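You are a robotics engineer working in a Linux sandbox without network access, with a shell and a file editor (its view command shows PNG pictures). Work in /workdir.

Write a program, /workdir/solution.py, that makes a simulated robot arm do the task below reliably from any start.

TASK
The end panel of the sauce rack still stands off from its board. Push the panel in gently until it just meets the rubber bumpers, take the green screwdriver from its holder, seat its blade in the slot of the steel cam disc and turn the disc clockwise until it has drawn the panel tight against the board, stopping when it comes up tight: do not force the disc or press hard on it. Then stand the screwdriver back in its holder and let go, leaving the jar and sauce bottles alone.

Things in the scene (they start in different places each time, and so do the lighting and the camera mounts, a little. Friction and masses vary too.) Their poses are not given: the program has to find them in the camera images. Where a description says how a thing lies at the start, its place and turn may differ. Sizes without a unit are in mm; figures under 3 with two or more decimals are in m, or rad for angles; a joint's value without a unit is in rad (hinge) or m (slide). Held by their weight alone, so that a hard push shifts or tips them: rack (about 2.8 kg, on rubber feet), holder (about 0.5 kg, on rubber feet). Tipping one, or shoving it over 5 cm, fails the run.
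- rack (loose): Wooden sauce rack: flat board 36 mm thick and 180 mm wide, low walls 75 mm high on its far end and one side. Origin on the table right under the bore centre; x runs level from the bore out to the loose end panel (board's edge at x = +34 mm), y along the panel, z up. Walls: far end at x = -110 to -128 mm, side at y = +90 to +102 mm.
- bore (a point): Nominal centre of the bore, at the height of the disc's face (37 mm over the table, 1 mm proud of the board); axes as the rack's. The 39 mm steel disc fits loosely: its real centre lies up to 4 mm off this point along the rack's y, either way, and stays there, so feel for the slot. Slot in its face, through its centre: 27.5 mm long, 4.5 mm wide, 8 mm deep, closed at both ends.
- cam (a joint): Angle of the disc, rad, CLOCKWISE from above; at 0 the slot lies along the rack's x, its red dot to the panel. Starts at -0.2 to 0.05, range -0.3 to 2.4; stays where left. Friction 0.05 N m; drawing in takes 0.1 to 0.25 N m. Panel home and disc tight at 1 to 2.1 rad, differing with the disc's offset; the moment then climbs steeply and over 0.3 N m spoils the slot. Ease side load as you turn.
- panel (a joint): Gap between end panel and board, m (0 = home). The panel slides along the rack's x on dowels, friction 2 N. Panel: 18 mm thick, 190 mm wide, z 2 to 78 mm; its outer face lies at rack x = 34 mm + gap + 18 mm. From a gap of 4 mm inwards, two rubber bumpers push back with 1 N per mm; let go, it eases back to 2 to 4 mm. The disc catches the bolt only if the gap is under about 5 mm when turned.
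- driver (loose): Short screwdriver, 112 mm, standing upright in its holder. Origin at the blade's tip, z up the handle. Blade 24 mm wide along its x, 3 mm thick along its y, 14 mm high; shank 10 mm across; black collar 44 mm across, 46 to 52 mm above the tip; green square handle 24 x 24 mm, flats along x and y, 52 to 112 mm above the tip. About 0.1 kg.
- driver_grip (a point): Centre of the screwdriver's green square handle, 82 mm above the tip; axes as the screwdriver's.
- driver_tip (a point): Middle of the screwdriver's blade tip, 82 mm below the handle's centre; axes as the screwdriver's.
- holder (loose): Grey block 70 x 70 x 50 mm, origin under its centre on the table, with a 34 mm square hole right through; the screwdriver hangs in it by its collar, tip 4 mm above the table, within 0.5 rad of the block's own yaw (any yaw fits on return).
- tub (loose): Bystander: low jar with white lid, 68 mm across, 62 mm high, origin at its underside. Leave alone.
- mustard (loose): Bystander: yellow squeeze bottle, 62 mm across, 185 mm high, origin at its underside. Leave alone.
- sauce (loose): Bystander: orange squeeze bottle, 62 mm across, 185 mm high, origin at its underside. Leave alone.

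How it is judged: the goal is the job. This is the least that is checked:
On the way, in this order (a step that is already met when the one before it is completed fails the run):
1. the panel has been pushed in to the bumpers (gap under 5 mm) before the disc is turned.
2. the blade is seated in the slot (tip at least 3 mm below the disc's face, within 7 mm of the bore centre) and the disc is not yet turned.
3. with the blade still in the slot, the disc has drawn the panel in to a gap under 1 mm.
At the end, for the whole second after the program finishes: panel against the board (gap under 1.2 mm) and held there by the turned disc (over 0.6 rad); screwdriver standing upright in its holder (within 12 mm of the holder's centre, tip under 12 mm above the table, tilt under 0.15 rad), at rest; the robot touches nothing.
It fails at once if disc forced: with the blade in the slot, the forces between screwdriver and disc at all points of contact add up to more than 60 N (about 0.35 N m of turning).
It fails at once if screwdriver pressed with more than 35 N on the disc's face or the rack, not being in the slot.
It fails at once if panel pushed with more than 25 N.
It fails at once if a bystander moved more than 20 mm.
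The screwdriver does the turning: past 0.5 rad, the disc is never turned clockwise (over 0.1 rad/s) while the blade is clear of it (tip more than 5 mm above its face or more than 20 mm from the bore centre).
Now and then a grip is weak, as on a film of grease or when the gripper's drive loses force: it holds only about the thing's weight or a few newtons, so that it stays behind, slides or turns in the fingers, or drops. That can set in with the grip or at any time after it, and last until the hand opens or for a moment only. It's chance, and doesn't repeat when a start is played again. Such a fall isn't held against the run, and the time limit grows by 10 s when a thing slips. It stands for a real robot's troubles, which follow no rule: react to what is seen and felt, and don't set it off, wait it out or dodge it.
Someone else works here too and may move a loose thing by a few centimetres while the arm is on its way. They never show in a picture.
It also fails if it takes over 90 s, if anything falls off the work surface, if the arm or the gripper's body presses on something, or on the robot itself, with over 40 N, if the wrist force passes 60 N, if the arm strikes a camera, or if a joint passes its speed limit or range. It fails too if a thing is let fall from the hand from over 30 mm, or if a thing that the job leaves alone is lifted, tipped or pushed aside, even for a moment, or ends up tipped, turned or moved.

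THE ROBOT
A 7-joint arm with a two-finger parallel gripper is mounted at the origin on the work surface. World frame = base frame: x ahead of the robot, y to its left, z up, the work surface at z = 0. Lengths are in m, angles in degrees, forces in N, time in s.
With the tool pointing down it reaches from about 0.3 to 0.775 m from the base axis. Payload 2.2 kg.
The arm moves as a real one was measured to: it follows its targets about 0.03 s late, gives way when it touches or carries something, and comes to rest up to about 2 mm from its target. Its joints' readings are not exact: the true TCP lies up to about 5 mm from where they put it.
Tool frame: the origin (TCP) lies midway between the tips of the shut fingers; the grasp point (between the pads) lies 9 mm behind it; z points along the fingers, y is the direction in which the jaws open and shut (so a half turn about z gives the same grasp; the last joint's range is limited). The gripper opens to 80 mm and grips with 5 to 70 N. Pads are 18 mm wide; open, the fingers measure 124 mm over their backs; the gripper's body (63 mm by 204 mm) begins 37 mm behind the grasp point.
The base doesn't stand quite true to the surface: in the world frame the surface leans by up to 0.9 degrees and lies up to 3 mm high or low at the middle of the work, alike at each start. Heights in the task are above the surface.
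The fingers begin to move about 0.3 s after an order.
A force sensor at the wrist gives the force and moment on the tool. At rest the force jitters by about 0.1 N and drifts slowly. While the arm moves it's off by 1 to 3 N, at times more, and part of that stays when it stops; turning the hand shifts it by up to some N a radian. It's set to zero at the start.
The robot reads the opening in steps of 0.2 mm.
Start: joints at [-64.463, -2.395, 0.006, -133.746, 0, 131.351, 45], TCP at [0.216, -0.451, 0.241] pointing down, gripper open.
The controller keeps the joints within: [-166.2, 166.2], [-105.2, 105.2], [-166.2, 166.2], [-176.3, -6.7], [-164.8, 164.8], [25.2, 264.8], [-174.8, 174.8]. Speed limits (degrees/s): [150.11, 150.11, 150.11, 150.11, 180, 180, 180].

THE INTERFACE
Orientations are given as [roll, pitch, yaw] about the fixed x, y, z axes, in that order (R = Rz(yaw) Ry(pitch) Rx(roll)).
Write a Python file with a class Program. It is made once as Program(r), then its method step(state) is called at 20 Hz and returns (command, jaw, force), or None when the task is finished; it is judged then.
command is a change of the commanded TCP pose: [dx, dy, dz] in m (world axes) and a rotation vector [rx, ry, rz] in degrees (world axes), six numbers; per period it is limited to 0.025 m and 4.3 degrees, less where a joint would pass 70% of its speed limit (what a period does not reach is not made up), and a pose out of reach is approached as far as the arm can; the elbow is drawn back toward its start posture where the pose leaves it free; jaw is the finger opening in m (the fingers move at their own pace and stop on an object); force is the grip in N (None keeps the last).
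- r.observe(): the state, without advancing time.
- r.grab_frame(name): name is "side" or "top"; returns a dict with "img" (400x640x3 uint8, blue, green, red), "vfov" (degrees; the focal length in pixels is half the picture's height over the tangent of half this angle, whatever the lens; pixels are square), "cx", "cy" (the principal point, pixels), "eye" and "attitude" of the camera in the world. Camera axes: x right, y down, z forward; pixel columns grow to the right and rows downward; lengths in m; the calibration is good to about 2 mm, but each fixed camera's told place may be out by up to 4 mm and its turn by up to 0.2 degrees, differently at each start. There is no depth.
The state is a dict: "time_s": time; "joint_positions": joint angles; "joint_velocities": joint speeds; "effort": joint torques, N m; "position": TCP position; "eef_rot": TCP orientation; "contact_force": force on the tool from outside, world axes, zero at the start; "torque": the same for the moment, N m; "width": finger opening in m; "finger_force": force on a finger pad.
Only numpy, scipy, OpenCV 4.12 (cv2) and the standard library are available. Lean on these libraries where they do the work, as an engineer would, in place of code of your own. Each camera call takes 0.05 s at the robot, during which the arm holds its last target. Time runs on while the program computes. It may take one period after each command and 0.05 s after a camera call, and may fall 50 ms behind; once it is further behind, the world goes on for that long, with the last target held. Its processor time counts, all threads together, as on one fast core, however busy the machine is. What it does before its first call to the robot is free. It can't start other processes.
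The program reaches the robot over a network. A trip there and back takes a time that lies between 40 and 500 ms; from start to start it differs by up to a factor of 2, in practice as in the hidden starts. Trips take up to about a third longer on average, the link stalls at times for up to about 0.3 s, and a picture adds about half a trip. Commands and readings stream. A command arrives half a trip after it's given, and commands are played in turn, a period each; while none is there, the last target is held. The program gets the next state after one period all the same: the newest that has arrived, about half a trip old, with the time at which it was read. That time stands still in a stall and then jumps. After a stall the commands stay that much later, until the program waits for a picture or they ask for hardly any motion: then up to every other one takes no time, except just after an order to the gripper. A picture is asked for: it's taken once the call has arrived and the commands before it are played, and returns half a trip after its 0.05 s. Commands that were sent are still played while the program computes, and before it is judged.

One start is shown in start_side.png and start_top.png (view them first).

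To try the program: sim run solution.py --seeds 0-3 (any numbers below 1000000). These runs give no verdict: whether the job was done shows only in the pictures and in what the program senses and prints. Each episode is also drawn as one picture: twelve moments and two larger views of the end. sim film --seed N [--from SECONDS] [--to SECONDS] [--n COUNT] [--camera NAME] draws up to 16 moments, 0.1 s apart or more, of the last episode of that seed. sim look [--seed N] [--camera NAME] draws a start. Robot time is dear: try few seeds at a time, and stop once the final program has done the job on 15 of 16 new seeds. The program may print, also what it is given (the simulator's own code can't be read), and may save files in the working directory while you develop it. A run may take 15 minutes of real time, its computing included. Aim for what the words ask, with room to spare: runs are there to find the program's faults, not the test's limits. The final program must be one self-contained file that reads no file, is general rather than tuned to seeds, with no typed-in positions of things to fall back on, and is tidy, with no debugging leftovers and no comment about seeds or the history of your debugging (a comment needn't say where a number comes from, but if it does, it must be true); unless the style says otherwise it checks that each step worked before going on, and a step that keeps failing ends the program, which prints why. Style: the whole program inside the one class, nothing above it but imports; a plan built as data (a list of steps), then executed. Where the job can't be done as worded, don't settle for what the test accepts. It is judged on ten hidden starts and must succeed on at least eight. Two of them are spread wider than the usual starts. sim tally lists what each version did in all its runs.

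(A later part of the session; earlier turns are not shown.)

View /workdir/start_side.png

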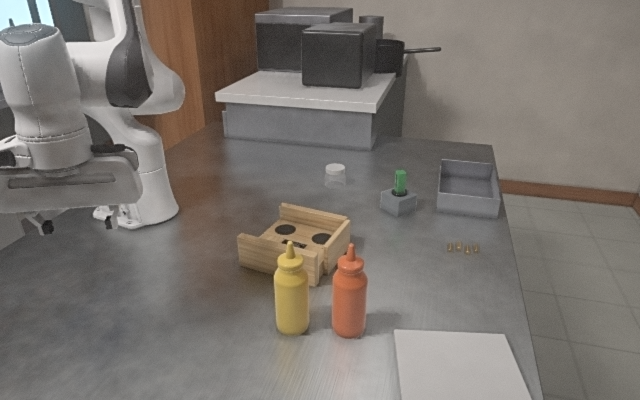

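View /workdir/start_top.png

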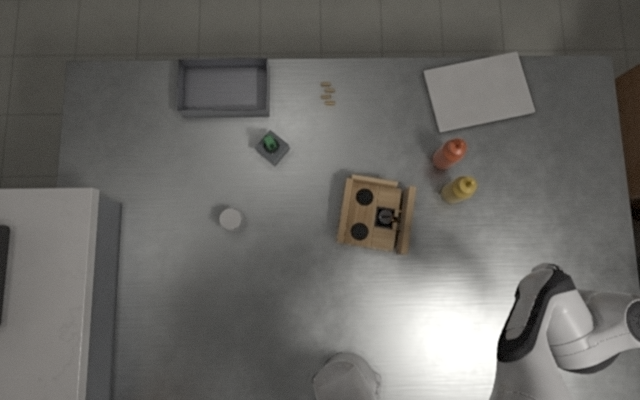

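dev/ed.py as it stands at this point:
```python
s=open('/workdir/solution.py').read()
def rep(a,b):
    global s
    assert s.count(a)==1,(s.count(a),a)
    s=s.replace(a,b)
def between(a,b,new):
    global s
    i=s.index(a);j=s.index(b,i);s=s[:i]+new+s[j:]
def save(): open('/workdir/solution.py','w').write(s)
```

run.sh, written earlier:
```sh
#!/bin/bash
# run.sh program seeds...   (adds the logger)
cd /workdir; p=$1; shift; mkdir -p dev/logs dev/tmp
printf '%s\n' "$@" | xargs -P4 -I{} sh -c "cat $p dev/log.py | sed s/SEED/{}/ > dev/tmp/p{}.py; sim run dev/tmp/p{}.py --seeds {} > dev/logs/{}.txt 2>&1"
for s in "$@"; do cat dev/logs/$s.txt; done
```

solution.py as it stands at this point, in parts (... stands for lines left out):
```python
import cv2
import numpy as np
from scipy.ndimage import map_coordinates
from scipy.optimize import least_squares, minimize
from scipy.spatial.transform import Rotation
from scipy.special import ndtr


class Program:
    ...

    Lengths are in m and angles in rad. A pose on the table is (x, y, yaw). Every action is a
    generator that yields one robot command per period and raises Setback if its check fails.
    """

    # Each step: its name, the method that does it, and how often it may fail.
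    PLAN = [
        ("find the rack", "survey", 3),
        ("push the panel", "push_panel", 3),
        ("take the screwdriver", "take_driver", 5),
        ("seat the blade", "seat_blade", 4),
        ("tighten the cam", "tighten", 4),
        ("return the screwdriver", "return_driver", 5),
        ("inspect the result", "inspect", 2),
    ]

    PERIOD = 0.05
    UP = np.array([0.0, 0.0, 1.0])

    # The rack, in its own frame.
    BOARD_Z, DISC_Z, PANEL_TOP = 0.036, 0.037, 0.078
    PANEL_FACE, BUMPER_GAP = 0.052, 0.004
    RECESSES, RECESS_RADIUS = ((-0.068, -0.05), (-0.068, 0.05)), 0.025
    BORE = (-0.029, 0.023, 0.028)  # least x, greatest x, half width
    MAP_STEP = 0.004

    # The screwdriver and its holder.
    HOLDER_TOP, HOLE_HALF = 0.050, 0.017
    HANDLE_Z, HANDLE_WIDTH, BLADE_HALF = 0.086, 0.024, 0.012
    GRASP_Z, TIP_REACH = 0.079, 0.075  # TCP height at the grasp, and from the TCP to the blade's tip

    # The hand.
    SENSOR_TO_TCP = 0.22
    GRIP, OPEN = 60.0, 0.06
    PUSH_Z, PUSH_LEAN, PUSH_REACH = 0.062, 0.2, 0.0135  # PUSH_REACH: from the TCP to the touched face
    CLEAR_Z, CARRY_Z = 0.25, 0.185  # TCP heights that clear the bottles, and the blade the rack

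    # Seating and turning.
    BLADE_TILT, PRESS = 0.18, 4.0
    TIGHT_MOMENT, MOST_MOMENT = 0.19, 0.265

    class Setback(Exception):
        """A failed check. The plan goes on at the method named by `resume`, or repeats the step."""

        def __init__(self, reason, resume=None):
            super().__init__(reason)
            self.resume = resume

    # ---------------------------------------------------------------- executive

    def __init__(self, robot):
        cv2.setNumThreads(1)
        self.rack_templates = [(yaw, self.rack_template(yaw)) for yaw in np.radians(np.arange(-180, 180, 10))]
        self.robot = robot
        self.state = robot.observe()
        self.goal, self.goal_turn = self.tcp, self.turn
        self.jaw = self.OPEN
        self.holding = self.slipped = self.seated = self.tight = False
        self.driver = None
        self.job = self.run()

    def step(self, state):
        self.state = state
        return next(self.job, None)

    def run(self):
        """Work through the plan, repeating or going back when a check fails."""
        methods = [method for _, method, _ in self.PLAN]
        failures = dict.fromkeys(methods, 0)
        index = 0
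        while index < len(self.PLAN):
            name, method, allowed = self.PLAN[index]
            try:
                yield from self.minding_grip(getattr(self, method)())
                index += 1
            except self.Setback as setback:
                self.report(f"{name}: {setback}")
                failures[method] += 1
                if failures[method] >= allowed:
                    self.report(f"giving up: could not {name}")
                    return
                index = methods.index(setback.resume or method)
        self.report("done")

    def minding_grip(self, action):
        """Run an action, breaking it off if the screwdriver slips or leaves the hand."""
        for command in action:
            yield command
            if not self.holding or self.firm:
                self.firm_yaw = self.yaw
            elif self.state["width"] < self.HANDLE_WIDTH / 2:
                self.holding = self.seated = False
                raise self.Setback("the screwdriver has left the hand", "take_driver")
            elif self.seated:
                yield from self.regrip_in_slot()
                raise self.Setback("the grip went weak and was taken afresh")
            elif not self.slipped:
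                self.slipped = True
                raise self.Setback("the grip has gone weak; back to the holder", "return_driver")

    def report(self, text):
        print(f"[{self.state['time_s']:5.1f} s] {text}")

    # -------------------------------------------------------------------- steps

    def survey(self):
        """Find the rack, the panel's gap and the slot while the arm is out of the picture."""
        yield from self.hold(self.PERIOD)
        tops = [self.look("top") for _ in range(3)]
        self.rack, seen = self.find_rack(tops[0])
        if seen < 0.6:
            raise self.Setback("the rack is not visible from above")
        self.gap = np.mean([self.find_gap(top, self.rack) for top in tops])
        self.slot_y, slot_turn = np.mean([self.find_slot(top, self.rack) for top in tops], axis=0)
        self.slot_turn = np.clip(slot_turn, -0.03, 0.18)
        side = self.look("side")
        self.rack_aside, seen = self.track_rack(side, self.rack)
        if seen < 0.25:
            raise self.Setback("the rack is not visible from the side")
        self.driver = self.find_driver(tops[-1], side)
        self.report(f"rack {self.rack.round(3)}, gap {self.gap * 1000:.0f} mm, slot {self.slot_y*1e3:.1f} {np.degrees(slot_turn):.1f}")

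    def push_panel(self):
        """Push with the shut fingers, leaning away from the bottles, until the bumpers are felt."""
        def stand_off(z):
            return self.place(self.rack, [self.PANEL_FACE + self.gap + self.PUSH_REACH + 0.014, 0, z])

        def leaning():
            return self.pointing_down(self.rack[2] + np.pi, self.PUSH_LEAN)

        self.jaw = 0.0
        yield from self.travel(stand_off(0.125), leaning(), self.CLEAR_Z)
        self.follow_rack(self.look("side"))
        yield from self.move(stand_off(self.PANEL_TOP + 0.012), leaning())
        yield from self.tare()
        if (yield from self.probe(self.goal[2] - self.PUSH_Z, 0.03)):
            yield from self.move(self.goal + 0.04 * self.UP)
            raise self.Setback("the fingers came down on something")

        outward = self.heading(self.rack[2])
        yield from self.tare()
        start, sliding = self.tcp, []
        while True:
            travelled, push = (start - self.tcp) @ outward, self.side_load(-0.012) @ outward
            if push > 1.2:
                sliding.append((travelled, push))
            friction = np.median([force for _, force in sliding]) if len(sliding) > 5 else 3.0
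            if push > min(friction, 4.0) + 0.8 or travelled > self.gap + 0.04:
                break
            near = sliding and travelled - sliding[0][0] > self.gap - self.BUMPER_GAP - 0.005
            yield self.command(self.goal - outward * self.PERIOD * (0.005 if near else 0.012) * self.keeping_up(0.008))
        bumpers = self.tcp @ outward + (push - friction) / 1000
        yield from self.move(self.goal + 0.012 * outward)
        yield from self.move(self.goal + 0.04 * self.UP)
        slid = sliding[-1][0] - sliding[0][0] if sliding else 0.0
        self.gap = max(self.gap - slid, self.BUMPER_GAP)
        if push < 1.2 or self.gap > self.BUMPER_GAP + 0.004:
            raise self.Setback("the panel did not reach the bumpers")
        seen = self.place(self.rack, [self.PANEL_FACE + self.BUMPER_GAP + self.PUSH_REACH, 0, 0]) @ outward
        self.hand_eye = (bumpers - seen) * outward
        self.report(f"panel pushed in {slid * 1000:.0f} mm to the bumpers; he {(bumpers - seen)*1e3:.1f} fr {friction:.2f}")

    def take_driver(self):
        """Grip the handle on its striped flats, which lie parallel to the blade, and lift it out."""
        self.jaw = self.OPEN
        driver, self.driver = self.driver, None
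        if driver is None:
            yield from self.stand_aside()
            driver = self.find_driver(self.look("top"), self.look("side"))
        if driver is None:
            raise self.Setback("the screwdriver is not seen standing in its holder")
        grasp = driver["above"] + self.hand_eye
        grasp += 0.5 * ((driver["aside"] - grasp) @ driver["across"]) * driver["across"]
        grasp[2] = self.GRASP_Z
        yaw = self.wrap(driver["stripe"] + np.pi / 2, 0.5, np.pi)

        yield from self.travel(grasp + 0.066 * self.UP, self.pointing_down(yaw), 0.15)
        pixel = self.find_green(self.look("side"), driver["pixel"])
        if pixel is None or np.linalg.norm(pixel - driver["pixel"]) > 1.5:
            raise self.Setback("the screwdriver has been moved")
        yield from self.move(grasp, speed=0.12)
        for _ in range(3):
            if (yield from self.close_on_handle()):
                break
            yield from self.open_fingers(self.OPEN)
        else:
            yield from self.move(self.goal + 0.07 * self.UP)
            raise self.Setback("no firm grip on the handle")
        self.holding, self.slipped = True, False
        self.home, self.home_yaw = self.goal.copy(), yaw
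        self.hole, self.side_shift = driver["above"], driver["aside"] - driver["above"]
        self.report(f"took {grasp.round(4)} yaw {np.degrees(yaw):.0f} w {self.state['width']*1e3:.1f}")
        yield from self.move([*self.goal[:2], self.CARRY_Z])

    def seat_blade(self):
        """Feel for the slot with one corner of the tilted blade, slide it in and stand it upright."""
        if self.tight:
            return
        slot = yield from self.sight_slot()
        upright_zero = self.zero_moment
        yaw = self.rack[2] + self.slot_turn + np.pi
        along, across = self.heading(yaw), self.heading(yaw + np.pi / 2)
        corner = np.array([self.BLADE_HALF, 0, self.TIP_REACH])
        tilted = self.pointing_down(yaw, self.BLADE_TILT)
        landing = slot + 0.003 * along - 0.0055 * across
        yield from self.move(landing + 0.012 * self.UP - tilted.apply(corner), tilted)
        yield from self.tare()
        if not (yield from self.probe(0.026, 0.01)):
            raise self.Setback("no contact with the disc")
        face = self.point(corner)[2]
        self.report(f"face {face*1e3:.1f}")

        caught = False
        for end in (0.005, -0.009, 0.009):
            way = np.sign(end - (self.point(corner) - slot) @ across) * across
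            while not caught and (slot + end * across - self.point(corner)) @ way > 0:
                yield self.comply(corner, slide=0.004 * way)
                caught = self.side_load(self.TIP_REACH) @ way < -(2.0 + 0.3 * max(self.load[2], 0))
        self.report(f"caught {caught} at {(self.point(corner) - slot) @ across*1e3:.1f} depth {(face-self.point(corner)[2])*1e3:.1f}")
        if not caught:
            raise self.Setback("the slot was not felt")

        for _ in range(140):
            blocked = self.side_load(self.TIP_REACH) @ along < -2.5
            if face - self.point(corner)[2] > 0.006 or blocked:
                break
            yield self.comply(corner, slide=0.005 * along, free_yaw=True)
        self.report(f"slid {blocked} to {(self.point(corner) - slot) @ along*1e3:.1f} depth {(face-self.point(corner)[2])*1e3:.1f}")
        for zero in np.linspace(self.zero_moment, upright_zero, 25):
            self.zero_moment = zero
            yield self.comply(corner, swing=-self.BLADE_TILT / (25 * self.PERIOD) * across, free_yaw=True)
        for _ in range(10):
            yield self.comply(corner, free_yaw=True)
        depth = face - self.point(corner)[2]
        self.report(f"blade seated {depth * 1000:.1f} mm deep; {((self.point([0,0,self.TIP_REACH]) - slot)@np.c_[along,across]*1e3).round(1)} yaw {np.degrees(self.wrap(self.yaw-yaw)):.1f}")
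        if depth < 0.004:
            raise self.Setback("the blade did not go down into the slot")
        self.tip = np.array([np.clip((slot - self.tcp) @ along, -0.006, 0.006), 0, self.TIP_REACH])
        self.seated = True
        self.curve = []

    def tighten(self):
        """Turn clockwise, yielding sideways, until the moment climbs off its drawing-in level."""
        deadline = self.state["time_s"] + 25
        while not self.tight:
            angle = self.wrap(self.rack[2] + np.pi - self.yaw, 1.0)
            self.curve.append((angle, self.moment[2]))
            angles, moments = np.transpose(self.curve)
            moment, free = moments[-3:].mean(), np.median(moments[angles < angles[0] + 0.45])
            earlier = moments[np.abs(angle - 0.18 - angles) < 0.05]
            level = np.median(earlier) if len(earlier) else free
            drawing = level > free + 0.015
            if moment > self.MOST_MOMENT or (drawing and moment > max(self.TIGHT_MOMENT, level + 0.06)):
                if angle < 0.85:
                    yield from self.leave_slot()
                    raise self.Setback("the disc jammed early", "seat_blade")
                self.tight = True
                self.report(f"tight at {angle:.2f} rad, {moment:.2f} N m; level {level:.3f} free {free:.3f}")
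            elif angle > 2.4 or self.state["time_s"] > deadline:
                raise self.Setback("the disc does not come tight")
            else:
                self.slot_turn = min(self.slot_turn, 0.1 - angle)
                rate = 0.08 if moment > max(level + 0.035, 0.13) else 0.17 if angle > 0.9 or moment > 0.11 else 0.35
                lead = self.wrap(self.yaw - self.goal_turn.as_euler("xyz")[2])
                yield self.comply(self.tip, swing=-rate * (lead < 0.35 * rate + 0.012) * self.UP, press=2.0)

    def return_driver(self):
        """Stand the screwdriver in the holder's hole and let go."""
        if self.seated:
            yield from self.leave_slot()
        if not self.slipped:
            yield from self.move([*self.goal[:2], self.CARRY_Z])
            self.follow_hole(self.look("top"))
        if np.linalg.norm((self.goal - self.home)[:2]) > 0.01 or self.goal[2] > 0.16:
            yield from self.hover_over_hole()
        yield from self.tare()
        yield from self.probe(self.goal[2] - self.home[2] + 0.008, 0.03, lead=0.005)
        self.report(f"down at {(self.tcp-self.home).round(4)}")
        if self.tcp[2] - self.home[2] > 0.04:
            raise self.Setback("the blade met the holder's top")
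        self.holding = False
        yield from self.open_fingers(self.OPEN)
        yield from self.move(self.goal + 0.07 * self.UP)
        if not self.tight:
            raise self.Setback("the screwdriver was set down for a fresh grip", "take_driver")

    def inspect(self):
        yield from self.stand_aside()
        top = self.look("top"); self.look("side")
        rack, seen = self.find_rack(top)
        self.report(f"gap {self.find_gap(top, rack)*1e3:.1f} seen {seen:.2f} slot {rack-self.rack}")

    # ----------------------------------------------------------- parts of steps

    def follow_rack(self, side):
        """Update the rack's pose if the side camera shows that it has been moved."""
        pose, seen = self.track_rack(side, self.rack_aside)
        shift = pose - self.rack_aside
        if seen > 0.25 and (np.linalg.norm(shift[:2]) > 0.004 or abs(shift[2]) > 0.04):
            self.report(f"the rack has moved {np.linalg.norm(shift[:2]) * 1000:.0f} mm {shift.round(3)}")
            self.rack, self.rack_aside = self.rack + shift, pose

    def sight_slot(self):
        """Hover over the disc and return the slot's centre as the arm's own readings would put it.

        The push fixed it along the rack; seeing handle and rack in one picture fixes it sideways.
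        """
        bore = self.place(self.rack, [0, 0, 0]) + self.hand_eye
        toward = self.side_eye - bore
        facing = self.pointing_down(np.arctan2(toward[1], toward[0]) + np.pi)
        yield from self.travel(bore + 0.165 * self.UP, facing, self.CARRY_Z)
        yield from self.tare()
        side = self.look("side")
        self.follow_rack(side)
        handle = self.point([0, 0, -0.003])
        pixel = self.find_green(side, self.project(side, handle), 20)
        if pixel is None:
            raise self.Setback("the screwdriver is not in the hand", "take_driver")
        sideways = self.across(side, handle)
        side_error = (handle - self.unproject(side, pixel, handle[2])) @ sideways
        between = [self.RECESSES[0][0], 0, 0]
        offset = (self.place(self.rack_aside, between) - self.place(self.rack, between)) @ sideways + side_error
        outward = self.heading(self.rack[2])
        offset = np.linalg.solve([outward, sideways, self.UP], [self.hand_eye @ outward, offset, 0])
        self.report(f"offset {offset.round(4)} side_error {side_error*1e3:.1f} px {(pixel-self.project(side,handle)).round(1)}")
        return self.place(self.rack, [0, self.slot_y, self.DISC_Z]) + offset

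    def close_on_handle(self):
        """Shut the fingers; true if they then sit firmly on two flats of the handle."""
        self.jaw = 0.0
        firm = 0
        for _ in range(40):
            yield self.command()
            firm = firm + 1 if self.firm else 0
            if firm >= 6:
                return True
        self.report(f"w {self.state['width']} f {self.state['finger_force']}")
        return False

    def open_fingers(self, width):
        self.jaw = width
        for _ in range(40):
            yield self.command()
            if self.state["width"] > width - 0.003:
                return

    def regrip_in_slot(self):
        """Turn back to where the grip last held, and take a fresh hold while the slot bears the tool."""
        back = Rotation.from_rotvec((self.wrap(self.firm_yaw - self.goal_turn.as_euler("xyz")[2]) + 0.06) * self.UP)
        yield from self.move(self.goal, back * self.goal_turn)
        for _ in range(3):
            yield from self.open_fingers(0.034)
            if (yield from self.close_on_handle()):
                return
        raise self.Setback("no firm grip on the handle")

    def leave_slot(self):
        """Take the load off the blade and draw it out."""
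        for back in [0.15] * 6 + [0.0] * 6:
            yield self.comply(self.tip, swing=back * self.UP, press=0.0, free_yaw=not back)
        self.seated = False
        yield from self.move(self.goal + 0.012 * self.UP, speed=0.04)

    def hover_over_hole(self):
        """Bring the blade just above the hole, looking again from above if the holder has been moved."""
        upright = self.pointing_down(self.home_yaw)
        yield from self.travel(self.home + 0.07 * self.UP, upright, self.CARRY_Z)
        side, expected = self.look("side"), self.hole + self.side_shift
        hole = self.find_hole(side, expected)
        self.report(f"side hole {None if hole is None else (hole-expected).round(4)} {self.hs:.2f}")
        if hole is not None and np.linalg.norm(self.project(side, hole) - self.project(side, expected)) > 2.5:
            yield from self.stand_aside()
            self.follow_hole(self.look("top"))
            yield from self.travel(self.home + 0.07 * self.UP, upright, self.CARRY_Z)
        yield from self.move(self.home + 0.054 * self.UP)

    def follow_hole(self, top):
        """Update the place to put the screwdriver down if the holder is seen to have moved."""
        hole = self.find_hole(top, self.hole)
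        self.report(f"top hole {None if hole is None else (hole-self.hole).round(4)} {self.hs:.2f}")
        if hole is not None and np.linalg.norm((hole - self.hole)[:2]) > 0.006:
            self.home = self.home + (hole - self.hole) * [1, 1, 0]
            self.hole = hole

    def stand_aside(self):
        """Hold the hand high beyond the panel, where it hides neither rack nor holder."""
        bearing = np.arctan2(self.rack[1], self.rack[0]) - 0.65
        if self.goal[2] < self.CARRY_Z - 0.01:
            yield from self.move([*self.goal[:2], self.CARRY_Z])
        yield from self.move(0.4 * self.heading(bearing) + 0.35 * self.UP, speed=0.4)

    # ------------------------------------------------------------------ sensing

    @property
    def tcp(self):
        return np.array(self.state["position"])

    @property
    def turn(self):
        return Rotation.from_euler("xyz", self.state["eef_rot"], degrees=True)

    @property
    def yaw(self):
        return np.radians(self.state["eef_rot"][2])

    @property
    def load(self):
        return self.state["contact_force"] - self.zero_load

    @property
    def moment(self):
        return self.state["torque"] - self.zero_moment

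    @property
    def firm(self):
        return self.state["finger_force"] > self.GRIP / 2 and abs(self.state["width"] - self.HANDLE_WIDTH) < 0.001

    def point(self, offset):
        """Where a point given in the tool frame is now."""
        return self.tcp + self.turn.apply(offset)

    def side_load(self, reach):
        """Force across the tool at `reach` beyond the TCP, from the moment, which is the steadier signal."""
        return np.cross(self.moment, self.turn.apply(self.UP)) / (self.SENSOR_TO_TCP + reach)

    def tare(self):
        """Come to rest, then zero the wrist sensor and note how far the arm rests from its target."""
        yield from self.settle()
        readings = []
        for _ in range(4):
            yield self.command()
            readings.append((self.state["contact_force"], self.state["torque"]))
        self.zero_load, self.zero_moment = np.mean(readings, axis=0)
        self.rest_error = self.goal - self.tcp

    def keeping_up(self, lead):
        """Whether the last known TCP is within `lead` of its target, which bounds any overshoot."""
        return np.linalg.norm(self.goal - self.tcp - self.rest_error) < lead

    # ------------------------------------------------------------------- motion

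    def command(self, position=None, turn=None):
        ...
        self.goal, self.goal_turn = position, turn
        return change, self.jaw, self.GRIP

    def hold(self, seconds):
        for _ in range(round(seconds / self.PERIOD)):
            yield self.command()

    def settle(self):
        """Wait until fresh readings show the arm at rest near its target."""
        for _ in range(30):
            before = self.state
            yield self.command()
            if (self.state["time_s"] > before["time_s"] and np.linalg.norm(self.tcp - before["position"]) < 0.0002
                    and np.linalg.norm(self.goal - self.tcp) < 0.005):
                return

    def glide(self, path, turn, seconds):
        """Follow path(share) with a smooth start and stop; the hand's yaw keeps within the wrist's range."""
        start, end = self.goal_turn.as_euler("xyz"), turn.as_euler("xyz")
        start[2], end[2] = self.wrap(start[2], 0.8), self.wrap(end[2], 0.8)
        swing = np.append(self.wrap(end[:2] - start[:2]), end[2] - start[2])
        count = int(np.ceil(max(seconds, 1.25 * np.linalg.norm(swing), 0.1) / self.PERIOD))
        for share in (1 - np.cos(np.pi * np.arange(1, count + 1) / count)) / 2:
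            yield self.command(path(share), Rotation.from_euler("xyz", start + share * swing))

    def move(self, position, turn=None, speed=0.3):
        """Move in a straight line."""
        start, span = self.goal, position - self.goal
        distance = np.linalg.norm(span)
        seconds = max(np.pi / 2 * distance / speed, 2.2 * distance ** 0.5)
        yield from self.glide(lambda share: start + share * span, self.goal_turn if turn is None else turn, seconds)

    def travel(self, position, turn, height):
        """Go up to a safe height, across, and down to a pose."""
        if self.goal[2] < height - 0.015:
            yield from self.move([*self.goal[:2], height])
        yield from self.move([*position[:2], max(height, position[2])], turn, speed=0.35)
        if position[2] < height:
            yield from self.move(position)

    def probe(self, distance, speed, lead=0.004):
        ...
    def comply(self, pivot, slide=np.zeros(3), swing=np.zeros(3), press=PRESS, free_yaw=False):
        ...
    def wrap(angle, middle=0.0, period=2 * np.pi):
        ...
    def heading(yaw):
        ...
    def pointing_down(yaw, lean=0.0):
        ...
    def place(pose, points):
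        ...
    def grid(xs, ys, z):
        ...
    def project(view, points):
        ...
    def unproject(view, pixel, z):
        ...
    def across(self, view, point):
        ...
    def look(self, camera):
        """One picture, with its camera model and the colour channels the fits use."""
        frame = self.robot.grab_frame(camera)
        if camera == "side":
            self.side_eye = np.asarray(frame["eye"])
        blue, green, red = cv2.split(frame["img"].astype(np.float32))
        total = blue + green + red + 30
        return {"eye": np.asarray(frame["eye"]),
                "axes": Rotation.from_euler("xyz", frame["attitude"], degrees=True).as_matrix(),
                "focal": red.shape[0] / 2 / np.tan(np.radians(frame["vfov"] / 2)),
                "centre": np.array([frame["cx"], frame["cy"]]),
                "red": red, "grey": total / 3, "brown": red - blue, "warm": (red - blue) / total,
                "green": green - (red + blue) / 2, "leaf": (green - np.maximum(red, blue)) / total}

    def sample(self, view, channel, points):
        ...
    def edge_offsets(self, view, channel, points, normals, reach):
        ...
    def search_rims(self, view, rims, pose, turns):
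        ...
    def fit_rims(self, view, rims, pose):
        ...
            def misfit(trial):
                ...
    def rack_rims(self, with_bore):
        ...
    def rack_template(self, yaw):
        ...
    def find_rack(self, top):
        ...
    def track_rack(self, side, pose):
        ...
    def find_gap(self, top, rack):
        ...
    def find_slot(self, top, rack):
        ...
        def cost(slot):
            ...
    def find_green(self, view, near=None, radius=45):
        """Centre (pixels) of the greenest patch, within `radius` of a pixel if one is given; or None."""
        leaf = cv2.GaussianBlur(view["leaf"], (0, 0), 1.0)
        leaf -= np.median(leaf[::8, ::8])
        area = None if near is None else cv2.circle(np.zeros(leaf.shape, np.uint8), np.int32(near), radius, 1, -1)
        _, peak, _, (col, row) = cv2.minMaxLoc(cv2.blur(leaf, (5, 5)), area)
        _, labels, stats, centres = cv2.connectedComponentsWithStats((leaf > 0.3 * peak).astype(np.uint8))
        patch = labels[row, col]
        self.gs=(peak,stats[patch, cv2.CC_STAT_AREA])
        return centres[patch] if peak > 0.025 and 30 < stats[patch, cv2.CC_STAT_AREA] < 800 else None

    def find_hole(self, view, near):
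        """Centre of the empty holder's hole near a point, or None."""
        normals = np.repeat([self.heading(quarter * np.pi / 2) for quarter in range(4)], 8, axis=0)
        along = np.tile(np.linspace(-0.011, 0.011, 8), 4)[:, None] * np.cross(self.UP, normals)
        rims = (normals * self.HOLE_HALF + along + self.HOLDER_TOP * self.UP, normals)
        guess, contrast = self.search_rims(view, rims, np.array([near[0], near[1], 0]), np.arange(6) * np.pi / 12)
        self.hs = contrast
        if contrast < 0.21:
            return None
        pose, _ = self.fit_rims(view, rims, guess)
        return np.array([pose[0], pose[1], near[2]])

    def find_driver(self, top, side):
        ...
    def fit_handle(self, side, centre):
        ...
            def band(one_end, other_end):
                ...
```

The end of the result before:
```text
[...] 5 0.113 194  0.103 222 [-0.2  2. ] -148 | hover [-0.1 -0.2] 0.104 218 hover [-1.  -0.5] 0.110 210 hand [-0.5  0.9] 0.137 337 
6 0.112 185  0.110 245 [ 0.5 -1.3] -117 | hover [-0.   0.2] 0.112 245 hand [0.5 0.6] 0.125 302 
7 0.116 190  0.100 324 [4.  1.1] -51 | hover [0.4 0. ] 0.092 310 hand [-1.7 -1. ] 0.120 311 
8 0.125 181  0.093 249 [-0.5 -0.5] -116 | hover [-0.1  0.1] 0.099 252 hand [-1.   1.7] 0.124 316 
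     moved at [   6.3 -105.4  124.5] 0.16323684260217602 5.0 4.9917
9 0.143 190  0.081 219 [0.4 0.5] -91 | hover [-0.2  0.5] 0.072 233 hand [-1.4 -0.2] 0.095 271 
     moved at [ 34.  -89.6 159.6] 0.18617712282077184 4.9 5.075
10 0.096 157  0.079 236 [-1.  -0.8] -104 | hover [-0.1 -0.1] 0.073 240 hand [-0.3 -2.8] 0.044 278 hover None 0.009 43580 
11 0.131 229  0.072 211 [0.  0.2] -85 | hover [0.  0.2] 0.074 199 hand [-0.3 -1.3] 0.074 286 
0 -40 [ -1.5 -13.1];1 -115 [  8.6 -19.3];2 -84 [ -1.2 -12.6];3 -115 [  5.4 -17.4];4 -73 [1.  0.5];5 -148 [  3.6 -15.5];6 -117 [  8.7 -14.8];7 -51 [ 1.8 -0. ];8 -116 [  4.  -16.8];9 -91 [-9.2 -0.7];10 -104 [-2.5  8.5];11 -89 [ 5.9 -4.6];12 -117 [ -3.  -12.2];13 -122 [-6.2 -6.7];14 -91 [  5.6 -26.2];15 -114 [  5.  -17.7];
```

```bash
cd /workdir; python3 - <<'E'
import sys;sys.path.insert(0,'dev')
from ed import *
import ed
rep('import cv2\n','from contextlib import suppress\n\nimport cv2\n')
between('    # ---------------------------------------------------------------- executive','    # ------------------------------------------------------------------ sensing','''    # ---------------------------------------------------------------- executive

    def __init__(self, robot):
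        cv2.setNumThreads(1)
        self.rack_templates = [(yaw, self.rack_template(yaw)) for yaw in np.radians(np.arange(-180, 180, 10))]
        self.robot = robot
        self.state = robot.observe()
        self.goal, self.goal_turn = self.tcp, self.turn
        self.jaw = self.OPEN
        self.holding = self.slipped = self.over_disc = self.seated = self.tight = False
        self.misses = 0
        self.job = self.run()

    def step(self, state):
        self.state = state
        return next(self.job, None)

    def run(self):
        """Work through the plan, repeating a step or going back when a check fails."""
        methods = [method for _, method, _ in self.PLAN]
        failures = dict.fromkeys(methods, 0)
        index = 0
        while index < len(self.PLAN):
            name, method, allowed = self.PLAN[index]
            try:
                yield from self.minding_grip(getattr(self, method)())
                index += 1
            except self.Setback as setback:
                self.report(f"{name}: {setback}")
                failures[method] += 1
                if failures[method] >= allowed:
                    self.report(f"giving up: could not {name}")
                    if self.holding and method != "return_driver":
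                        with suppress(self.Setback):
                            yield from self.return_driver()
                    return
                index = methods.index(setback.resume or method)
        self.report("done")

    def minding_grip(self, action):
        """Run an action, breaking it off if the screwdriver slips or leaves the hand."""
        for command in action:
            yield command
            if not self.holding or self.firm:
                self.firm_yaw = self.yaw
            elif self.state["width"] < self.HANDLE_WIDTH / 2:
                self.holding = self.over_disc = self.seated = False
                raise self.Setback("the screwdriver has left the hand", "take_driver")
            elif self.over_disc:
                yield from self.regrip_on_disc()
                raise self.Setback("the grip went weak and was taken afresh")
            elif not self.slipped:
                self.slipped = True
                raise self.Setback("the grip has gone weak; back to the holder", "return_driver")

    def report(self, text):
        print(f"[{self.state['time_s']:5.1f} s] {text}")

    # -------------------------------------------------------------------- steps

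    def survey(self):
        """Find the rack, its gap, the slot and the screwdriver while the arm is out of the picture."""
        yield self.command()
        tops, side = [self.look("top") for _ in range(3)], self.look("side")
        self.rack, seen = self.find_rack(tops[0])
        if seen < 0.6:
            raise self.Setback("the rack is not visible from above")
        self.rack_aside, seen = self.track_rack(side, self.rack)
        if seen < 0.25:
            raise self.Setback("the rack is not visible from the side")
        self.side_eye = side["eye"]
        self.gap = np.mean([self.find_gap(top, self.rack) for top in tops])
        self.slot_y, slot_turn = np.mean([self.find_slot(top, self.rack) for top in tops], axis=0)
        self.slot_turn = np.clip(slot_turn, -0.03, 0.18)
        self.driver = self.find_driver(tops[-1], side)
        self.report(f"rack at {self.rack.round(3)}, gap {self.gap * 1000:.0f} mm")

    def push_panel(self):
        """Push with the shut fingers, leaning away from the bottles, until the bumpers are felt."""
        def stand_off(z):
            position = self.place(self.rack, [self.PANEL_FACE + self.gap + self.PUSH_REACH + 0.015, 0, z])
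            return position, self.pointing_down(self.rack[2] + np.pi, self.PUSH_LEAN)

        self.jaw = 0.0
        yield from self.travel(*stand_off(0.125), self.CLEAR_Z)
        self.follow_rack(self.look("side"))
        yield from self.move(*stand_off(self.PANEL_TOP + 0.012))
        yield from self.tare()
        if (yield from self.probe(self.goal[2] - self.PUSH_Z, 0.03)):
            raise self.Setback("the fingers came down on something")

        outward = self.heading(self.rack[2])
        yield from self.tare()
        bumpers, slid = yield from self.push_to_bumpers(outward)
        yield from self.move(self.goal + 0.012 * outward)
        yield from self.move([*self.goal[:2], 0.15])
        self.gap = max(self.gap - slid, self.BUMPER_GAP)
        if bumpers is None or self.gap > self.BUMPER_GAP + 0.003:
            raise self.Setback("the panel did not reach the bumpers")

        # Felt against seen: this is how far the arm's readings and the top camera disagree.
        self.follow_rack(self.look("side"))
        seen = self.place(self.rack, [self.PANEL_FACE + self.BUMPER_GAP + self.PUSH_REACH, 0, 0])
        self.hand_eye = ((bumpers - seen) @ outward) * outward
        self.report(f"panel pushed in {slid * 1000:.0f} mm to the bumpers")

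    def take_driver(self):
        """Grip the handle on its striped flats, which lie parallel to the blade, and lift it out."""
        self.jaw = self.OPEN
        driver, self.driver = self.driver, None
        if driver is None:
            yield from self.stand_aside()
            driver = self.find_driver(self.look("top"), self.look("side"))
        if driver is None:
            raise self.Setback("the screwdriver is not seen standing in its holder")
        grasp = driver["above"] + self.hand_eye
        grasp += 0.5 * ((driver["aside"] - grasp) @ driver["across"]) * driver["across"]
        grasp[2] = self.GRASP_Z
        yaw = self.wrap(driver["stripe"] + np.pi / 2, 0.5, np.pi)

        yield from self.travel(grasp + 0.066 * self.UP, self.pointing_down(yaw), 0.15)
        yield from self.settle()
        pixel = self.find_green(self.look("side"), driver["pixel"])
        if pixel is None or np.linalg.norm(pixel - driver["pixel"]) > 1.5:
            raise self.Setback("the screwdriver has been moved")
        yield from self.move(grasp, speed=0.12)
        self.home_yaw = yield from self.grip_squarely(yaw)
        self.holding, self.slipped = True, False
        self.home, self.hole, self.side_shift = grasp, driver["above"], driver["aside"] - driver["above"]
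        self.report("screwdriver gripped")
        yield from self.move([*self.goal[:2], self.CARRY_Z])

    def seat_blade(self):
        """Feel for the slot with one corner of the tilted blade, slide it in and stand it upright."""
        slot = yield from self.sight_slot()
        upright_zero = self.zero_moment
        yaw = self.rack[2] + self.slot_turn + np.pi
        along, across = self.heading(yaw), self.heading(yaw + np.pi / 2)
        corner = np.array([self.BLADE_HALF, 0, self.TIP_REACH])
        tilted = self.pointing_down(yaw, self.BLADE_TILT)
        landing = slot + 0.003 * along - 0.006 * across
        yield from self.move(landing + 0.015 * self.UP - tilted.apply(corner), tilted)
        yield from self.tare()
        if not (yield from self.probe(0.03, 0.012)):
            raise self.Setback("no contact with the disc")
        face = self.point(corner)[2]

        if not (yield from self.sweep_for_slot(corner, slot, across)):
            raise self.Setback("the slot was not felt")
        for _ in range(140):
            if face - self.point(corner)[2] > 0.006 or self.side_load(self.TIP_REACH) @ along < -2.5:
                break
            yield self.comply(corner, slide=0.005 * along, free_yaw=True)
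        for self.zero_moment in np.linspace(self.zero_moment, upright_zero, 25):
            yield self.comply(corner, swing=-self.BLADE_TILT / (25 * self.PERIOD) * across, free_yaw=True)
        for _ in range(10):
            yield self.comply(corner, free_yaw=True)

        depth = face - self.point(corner)[2]
        if not 0.004 < depth < 0.012:
            raise self.Setback("the blade is not at the bottom of the slot")
        self.tip = np.array([np.clip((slot - self.tcp) @ along, -0.006, 0.006), 0, self.TIP_REACH])
        self.seated, self.curve = True, []
        self.report(f"blade seated {depth * 1000:.1f} mm below first contact")

    def tighten(self):
        """Turn clockwise, yielding sideways, until the moment climbs steeply off its drawing-in level."""
        for _ in range(500):
            angle = self.wrap(self.rack[2] + np.pi - self.yaw, 1.0)
            self.curve.append((angle, self.moment[2]))
            angles, moments = np.transpose(self.curve)
            moment, free = moments[-3:].mean(), np.median(moments[angles < angles[0] + 0.45])
            level, recent = (np.median(moments[np.argsort(np.abs(angle - back - angles))[:5]]) for back in (0.18, 0.06))
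            climbing = level > free + 0.015 and moment > max(level + 0.06, recent + 0.03, self.TIGHT_MOMENT)
            if climbing or moment > self.MOST_MOMENT:
                break
            if angle > angles[0] + 0.45 and free < 0.02:
                yield from self.leave_slot()
                raise self.Setback("the blade turns without the disc", "seat_blade")
            if angle > 2.5:
                raise self.Setback("the disc does not come tight")
            if moment > 0.03:
                self.slot_turn = min(self.slot_turn, 0.1 - angle)
            rate = 0.08 if moment > max(level + 0.035, 0.13) else 0.17 if angle > 0.9 or moment > 0.11 else 0.35
            keeping_up = self.wrap(self.yaw - self.goal_yaw) < 0.35 * rate + 0.012
            yield self.comply(self.tip, swing=-rate * keeping_up * self.UP, press=2.0)
        else:
            raise self.Setback("the disc is slow to turn")
        if angle < 0.85:
            yield from self.leave_slot()
            raise self.Setback("the disc jammed before it could be tight", "seat_blade")
        self.tight = True
        self.report(f"disc tight at {angle:.2f} rad and {moment:.2f} N m")

    def return_driver(self):
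        """Stand the screwdriver in the holder's hole and let go."""
        if self.seated:
            yield from self.leave_slot()
        self.over_disc = False
        if not self.slipped or self.misses:
            yield from self.find_way_home()
        elif np.linalg.norm((self.goal - self.home)[:2]) > 0.001:
            yield from self.travel(self.home + 0.085 * self.UP, self.pointing_down(self.home_yaw), self.CARRY_Z + 0.02)
        yield from self.tare()
        yield from self.probe(self.goal[2] - self.home[2] + 0.01, 0.03, lead=0.005)
        if self.tcp[2] - self.home[2] > 0.036:
            self.misses += 1
            self.home = self.home + 0.004 * self.misses * (-1) ** self.misses * self.heading(self.home_yaw)
            raise self.Setback("the blade met the holder's top")
        self.holding, self.misses = False, 0
        yield from self.open_fingers(self.OPEN)
        yield from self.move(self.goal + 0.07 * self.UP)
        if not self.tight:
            raise self.Setback("the screwdriver was set down for a fresh grip", "take_driver")

    def inspect(self):
        """See from a distance that the panel is home and the screwdriver stands in its holder."""
        yield from self.stand_aside()
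        top = self.look("top")
        rack, seen = self.find_rack(top)
        gap, driver = self.find_gap(top, rack), self.find_driver(top, self.look("side"))
        if seen < 0.5 or gap > 0.002:
            raise self.Setback("the panel is not seen against the board")
        if driver is None or np.linalg.norm(driver["above"] - self.hole) > 0.012:
            raise self.Setback("the screwdriver is not seen standing in its holder")
        self.report(f"gap seen {gap * 1000:.1f} mm, screwdriver "
                    f"{np.linalg.norm(driver['above'] - self.hole) * 1000:.1f} mm from the holder's centre")

    # ----------------------------------------------------------- parts of steps

    def follow_rack(self, side):
        """Update the rack's pose if the side camera shows that it has been moved."""
        pose, seen = self.track_rack(side, self.rack_aside)
        shift = pose - self.rack_aside
        if seen > 0.25 and (np.linalg.norm(shift[:2]) > 0.005 or abs(shift[2]) > 0.05):
            self.report(f"the rack has moved {np.linalg.norm(shift[:2]) * 1000:.0f} mm")
            self.rack, self.rack_aside = self.rack + shift, pose

    def push_to_bumpers(self, outward):
        """Push until the force rises above the dowels' friction.

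        Returns where the TCP was as the bumpers were met (None if they were not) and how far the panel slid.
        """
        start, sliding, slid = self.tcp, [], 0.0
        for _ in range(400):
            travelled, push = (start - self.tcp) @ outward, self.side_load(-0.012) @ outward
            if push > 1.2:
                sliding.append((travelled, push))
                slid = travelled - sliding[0][0]
            friction = min(np.median([force for _, force in sliding]), 4.0) if len(sliding) > 5 else 3.0
            if push > friction + 0.8:
                return self.tcp + (push - friction) / self.BUMPER_RATE * outward, slid
            if travelled > self.gap + 0.06:
                break
            speed = 0.005 if sliding and slid > self.gap - self.BUMPER_GAP - 0.004 else 0.012
            yield self.command(self.goal - outward * speed * self.PERIOD * self.keeping_up(0.008))
        return None, slid

    def open_fingers(self, width):
        self.jaw = width
        for _ in range(40):
            yield self.command()
            if self.state["width"] > width - 0.003:
                return

    def close_fingers(self):
        """Shut the fingers and wait until they have come to rest."""
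        self.jaw = 0.0
        widths, opened = [], self.state["width"]
        for _ in range(40):
            yield self.command()
            widths.append(self.state["width"])
            if widths[-1] < opened - 0.002 and self.state["finger_force"] > 1 and np.ptp(widths[-5:]) < 0.0005:
                return

    def grip_squarely(self, yaw):
        """Close on the handle in its holder; returns the hand's yaw once the pads lie flat on it.

        A handle caught askew stays so, and shows in the opening: the hand is turned by that much,
        the other way if that made it worse.
        """
        sense, last_skew = -np.sign(yaw), np.inf
        for _ in range(5):
            yield from self.close_fingers()
            skew = np.clip((self.state["width"] - self.HANDLE_WIDTH) / self.PAD_WIDTH, 0, 0.3)
            if self.firm and skew < 0.055:
                return yaw
            self.report(f"gripping again: {self.state['width'] * 1000:.1f} mm, {self.state['finger_force']:.0f} N")
            yield from self.open_fingers(0.042)
            if skew >= 0.055:
                sense, last_skew = sense if skew < last_skew else -sense, skew
                yaw += sense * skew
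                yield from self.move(self.goal, self.pointing_down(yaw))
        raise self.Setback("no firm grip on the handle")

    def regrip_on_disc(self):
        """Let the disc bear the screwdriver, upright between the fingers, and take a fresh hold."""
        if self.seated:
            yield from self.move(self.goal, self.pointing_down(self.firm_yaw + 0.06))
        else:
            upright, tip = self.pointing_down(self.goal_yaw), self.TIP_REACH * self.UP
            yield from self.move(self.goal + self.goal_turn.apply(tip) - upright.apply(tip), upright)
            yield from self.probe(self.goal[2] - self.DISC_Z - self.TIP_REACH + 0.025, 0.03)
        for attempt in range(3):
            yield from self.open_fingers(0.032)
            if not self.seated and attempt == 0:
                yield from self.move(self.goal + 0.006 * self.UP)
            yield from self.close_fingers()
            if self.firm:
                return
        self.holding = self.over_disc = self.seated = False
        yield from self.open_fingers(self.OPEN)
        raise self.Setback("the screwdriver could not be gripped afresh", "take_driver")

    def sight_slot(self):
        """Hover over the disc and return the slot's centre as the arm's own readings would put it.

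        The push fixed it along the rack; seeing handle and rack in one picture fixes it sideways.
        """
        bore = self.place(self.rack, [0, 0, 0]) + self.hand_eye
        toward = self.side_eye - bore
        facing = self.pointing_down(np.arctan2(toward[1], toward[0]) + np.pi)
        yield from self.travel(bore + 0.165 * self.UP, facing, self.CARRY_Z)
        self.over_disc = True
        yield from self.tare()
        side = self.look("side")
        self.follow_rack(side)
        slot = self.place(self.rack, [0, self.slot_y, self.DISC_Z])
        handle = self.point([0, 0, -0.003])
        expected = self.project(side, handle)
        pixel = self.find_green(side, expected, 20)
        if pixel is None:
            return slot + self.hand_eye
        if np.linalg.norm(pixel - expected) > 6:
            self.slipped, self.over_disc = True, False
            raise self.Setback("the screwdriver has slid in the fingers", "return_driver")
        recesses = [self.RECESSES[0][0], 0, 0]
        side_to_arm = handle - self.unproject(side, pixel, handle[2])
        top_to_side = self.place(self.rack_aside, recesses) - self.place(self.rack, recesses)
        outward, sideways = self.heading(self.rack[2]), self.across(side, handle)
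        known = [self.hand_eye @ outward, (top_to_side + side_to_arm) @ sideways, 0]
        return slot + np.linalg.solve([outward, sideways, self.UP], known)

    def sweep_for_slot(self, corner, slot, across):
        """Draw the blade's corner to and fro over the disc; true once a wall of the slot stops it."""
        for end in (0.005, -0.01, 0.01):
            target = slot + end * across
            way = np.sign((target - self.point(corner)) @ across) * across
            for _ in range(160):
                if self.side_load(self.TIP_REACH) @ way < -(2.0 + 0.3 * max(self.load[2], 0)):
                    return True
                if (target - self.point(corner)) @ way < 0:
                    break
                yield self.comply(corner, slide=0.004 * way)
        return False

    def leave_slot(self):
        """Take the load off the blade and draw it out."""
        for back in [0.15] * 6 + [0.0] * 6:
            yield self.comply(self.tip, swing=back * self.UP, press=0.0, free_yaw=not back)
        self.seated = False
        yield from self.move(self.goal + 0.012 * self.UP, speed=0.04)

    def find_way_home(self):
        """Bring the blade just above the hole, looking again from above if the holder has been moved."""
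        yield from self.rise(self.CARRY_Z)
        for second_look in (False, True):
            if second_look or self.misses:
                yield from self.stand_aside()
            hole = self.find_hole(self.look("top"), self.hole)
            if hole is not None and np.linalg.norm(hole - self.hole) > 0.006:
                self.report(f"the holder has moved {np.linalg.norm(hole - self.hole) * 1000:.0f} mm")
                self.home, self.hole = self.home + hole - self.hole, hole
            yield from self.travel(self.home + 0.07 * self.UP, self.pointing_down(self.home_yaw), self.CARRY_Z)
            side, expected = self.look("side"), self.hole + self.side_shift
            hole = self.find_hole(side, expected)
            if hole is None or np.linalg.norm(self.project(side, hole) - self.project(side, expected)) < 3:
                break
        if not self.slipped:
            yield from self.move(self.home + 0.058 * self.UP)

    def stand_aside(self):
        """Hold the hand high beyond the panel, where it hides neither rack nor holder."""
        yield from self.rise(self.CARRY_Z if self.holding else 0.15)
        bearing = np.arctan2(self.rack[1], self.rack[0]) - 0.65
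        yield from self.move(0.4 * self.heading(bearing) + 0.35 * self.UP, speed=0.4)

''')
rep('''    @property
    def load(self):''','''    @property
    def goal_yaw(self):
        return self.goal_turn.as_euler("xyz")[2]

    @property
    def load(self):''')
rep('abs(self.state["width"] - self.HANDLE_WIDTH) < 0.001','abs(self.state["width"] - self.HANDLE_WIDTH) < 0.002')
rep('''    HANDLE_Z, HANDLE_WIDTH, BLADE_HALF = 0.086, 0.024, 0.012
''','''    HANDLE_Z, BLADE_HALF = 0.086, 0.012
    HANDLE_WIDTH = 0.0237  # as the gripper reads it when squeezing
''')
rep('PANEL_FACE, BUMPER_GAP = 0.052, 0.004','PANEL_FACE, BUMPER_GAP, BUMPER_RATE = 0.052, 0.004, 1000.0')
rep('GRIP, OPEN = 60.0, 0.06','GRIP, OPEN, PAD_WIDTH = 60.0, 0.06, 0.018')
rep('0.19, 0.265','0.19, 0.26')
between('    def settle(self)','    def glide','''    def settle(self):
        """Wait for the arm to rest at its target; make up any part of the way the controller cut short."""
        for _ in range(30):
            before = self.state
            yield self.command()
            resting = self.state["time_s"] > before["time_s"] and np.linalg.norm(self.tcp - before["position"]) < 2e-4
            near = np.linalg.norm(self.goal - self.tcp) < 0.005 and (self.goal_turn * self.turn.inv()).magnitude() < 0.025
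            if resting and near:
                return
        target = self.goal, self.goal_turn
        self.goal, self.goal_turn = self.tcp, self.turn
        yield from self.move(*target)
        yield from self.hold(0.5)

''')
rep('''    def travel(self''','''    def rise(self, height):
        if self.goal[2] < height - 0.01:
            yield from self.move([*self.goal[:2], height])

    def travel(self''')
rep('''        if self.goal[2] < height - 0.015:
            yield from self.move([*self.goal[:2], height])
''','''        yield from self.rise(height)
''')
rep('''        if camera == "side":
            self.side_eye = np.asarray(frame["eye"])
''','')
rep('        self.gs=(peak,stats[patch, cv2.CC_STAT_AREA])\n','')
rep('        self.hs = contrast\n','')
rep('contrast < 0.21','contrast < 0.24')
rep('''        self.report("screwdriver gripped")
        yield from self.move([*self.goal[:2], self.CARRY_Z])
''','''        self.report("screwdriver gripped")
        yield from self.rise(self.CARRY_Z)
''')
rep('yield from self.move([*self.goal[:2], 0.15])','yield from self.rise(0.15)')
rep('("find the rack", ','("survey the table", ')
save()
E
cat > dev/go.sh <<'E'
cd /workdir; p=$1; shift; dev/run.sh $p "$@" | grep -v -e '1 run' -e drawn -e printed | sed 's/(forces smoothed.*limit)//'
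E
chmod +x dev/go.sh; dev/go.sh solution.py 5 10 12 13 14 15 16 17
```

```text
seed 5: ran (56.69 s, 0.06 s of it while the program computed)
  peaks : {'wrist_N': 12.23, 'joint_speed': 0.5}
    [  0.0 s] rack at [ 0.614 -0.048 -1.705], gap 22 mm
    [ 12.3 s] panel pushed in 20 mm to the bumpers
    [ 18.3 s] gripping again: 24.0 mm, 6 N
    [ 19.7 s] screwdriver gripped
    [ 33.5 s] blade seated 7.3 mm below first contact
    [ 43.7 s] disc tight at 2.08 rad and 0.19 N m
    [ 54.8 s] gap seen -0.0 mm, screwdriver 3.2 mm from the holder's centre
    [ 54.8 s] done
seed 10: ran (51.82 s, 0.05 s of it while the program computed)
  peaks : {'wrist_N': 8.26, 'joint_speed': 0.64}
    [  0.0 s] rack at [ 0.496 -0.062 -1.783], gap 16 mm
    [ 12.4 s] panel pushed in 13 mm to the bumpers
    [ 17.6 s] screwdriver gripped
    [ 30.2 s] blade seated 7.8 mm below first contact
    [ 39.4 s] disc tight at 1.94 rad and 0.19 N m
    [ 50.0 s] gap seen -0.0 mm, screwdriver 0.5 mm from the holder's centre
    [ 50.0 s] done
seed 12: ran (58.43 s, 0.05 s of it while the program computed)
  peaks : {'wrist_N': 7.84, 'joint_speed': 0.66}
    [  0.0 s] rack at [ 0.524  0.009 -1.766], gap 23 mm
    [ 12.5 s] panel pushed in 21 mm to the bumpers
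    [ 17.9 s] screwdriver gripped
    [ 30.2 s] blade seated 8.1 mm below first contact
    [ 39.8 s] disc tight at 2.05 rad and 0.19 N m
    [ 56.7 s] gap seen -0.5 mm, screwdriver 2.9 mm from the holder's centre
    [ 56.7 s] done
seed 13: ran (69.55 s, 0.06 s of it while the program computed)
  peaks : {'wrist_N': 6.56, 'joint_speed': 0.51}; upsets: ['rack was moved 32 mm at 3.4 s']
    [  0.0 s] rack at [ 0.609 -0.023 -1.719], gap 24 mm
    [  4.6 s] the rack has moved 32 mm
    [ 12.3 s] panel pushed in 21 mm to the bumpers
    [ 17.6 s] screwdriver gripped
    [ 18.1 s] take the screwdriver: the grip has gone weak; back to the holder
    [ 22.4 s] return the screwdriver: the screwdriver was set down for a fresh grip
    [ 31.2 s] gripping again: 23.8 mm, 14 N
    [ 32.6 s] screwdriver gripped
    [ 46.0 s] blade seated 7.8 mm below first contact
    [ 56.4 s] disc tight at 2.01 rad and 0.23 N m
    [ 67.7 s] gap seen -0.0 mm, screwdriver 1.8 mm from the holder's centre
    [ 67.7 s] done
seed 14: ran (56.93 s, 0.06 s of it while the program computed)
  peaks : {'wrist_N': 9.66, 'joint_speed': 0.51}
    [  0.0 s] rack at [ 0.507  0.044 -1.349], gap 11 mm
    [ 11.8 s] panel pushed in 10 mm to the bumpers
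    [ 16.9 s] screwdriver gripped
    [ 24.3 s] seat the blade: the grip went weak and was taken afresh
    [ 34.7 s] blade seated 7.8 mm below first contact
    [ 44.6 s] disc tight at 2.05 rad and 0.19 N m
    [ 55.3 s] gap seen -1.0 mm, screwdriver 4.1 mm from the holder's centre
    [ 55.3 s] done
seed 15: ran (52.9 s, 0.06 s of it while the program computed)
  peaks : {'wrist_N': 13.41, 'joint_speed': 0.61}
    [  0.0 s] rack at [ 0.477 -0.054 -1.843], gap 21 mm
    [ 12.9 s] panel pushed in 19 mm to the bumpers
    [ 18.1 s] screwdriver gripped
    [ 31.0 s] blade seated 7.9 mm below first contact
    [ 40.4 s] disc tight at 1.98 rad and 0.19 N m
    [ 51.2 s] gap seen -0.5 mm, screwdriver 0.8 mm from the holder's centre
    [ 51.2 s] done
seed 16: ran (50.89 s, 0.06 s of it while the program computed)
  peaks : {'wrist_N': 9.52, 'joint_speed': 0.59}; upsets: ['rack was moved 20 mm at 3.7 s']
    [  0.0 s] rack at [ 0.552 -0.05  -1.663], gap 16 mm
    [  4.9 s] the rack has moved 20 mm
    [ 12.5 s] panel pushed in 14 mm to the bumpers
    [ 17.1 s] screwdriver gripped
    [ 29.6 s] blade seated 8.5 mm below first contact
    [ 37.4 s] disc tight at 1.76 rad and 0.20 N m
    [ 49.0 s] gap seen -0.5 mm, screwdriver 1.3 mm from the holder's centre
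    [ 49.0 s] done
seed 17: ran (50.92 s, 0.06 s of it while the program computed)
  peaks : {'wrist_N': 9.76, 'joint_speed': 0.61}
    [  0.0 s] rack at [ 0.547 -0.085 -1.647], gap 22 mm
    [ 12.8 s] panel pushed in 19 mm to the bumpers
    [ 18.3 s] screwdriver gripped
    [ 30.0 s] blade seated 8.3 mm below first contact
    [ 37.0 s] disc tight at 1.58 rad and 0.20 N m
    [ 49.0 s] gap seen -0.0 mm, screwdriver 1.6 mm from the holder's centre
    [ 49.0 s] done
```

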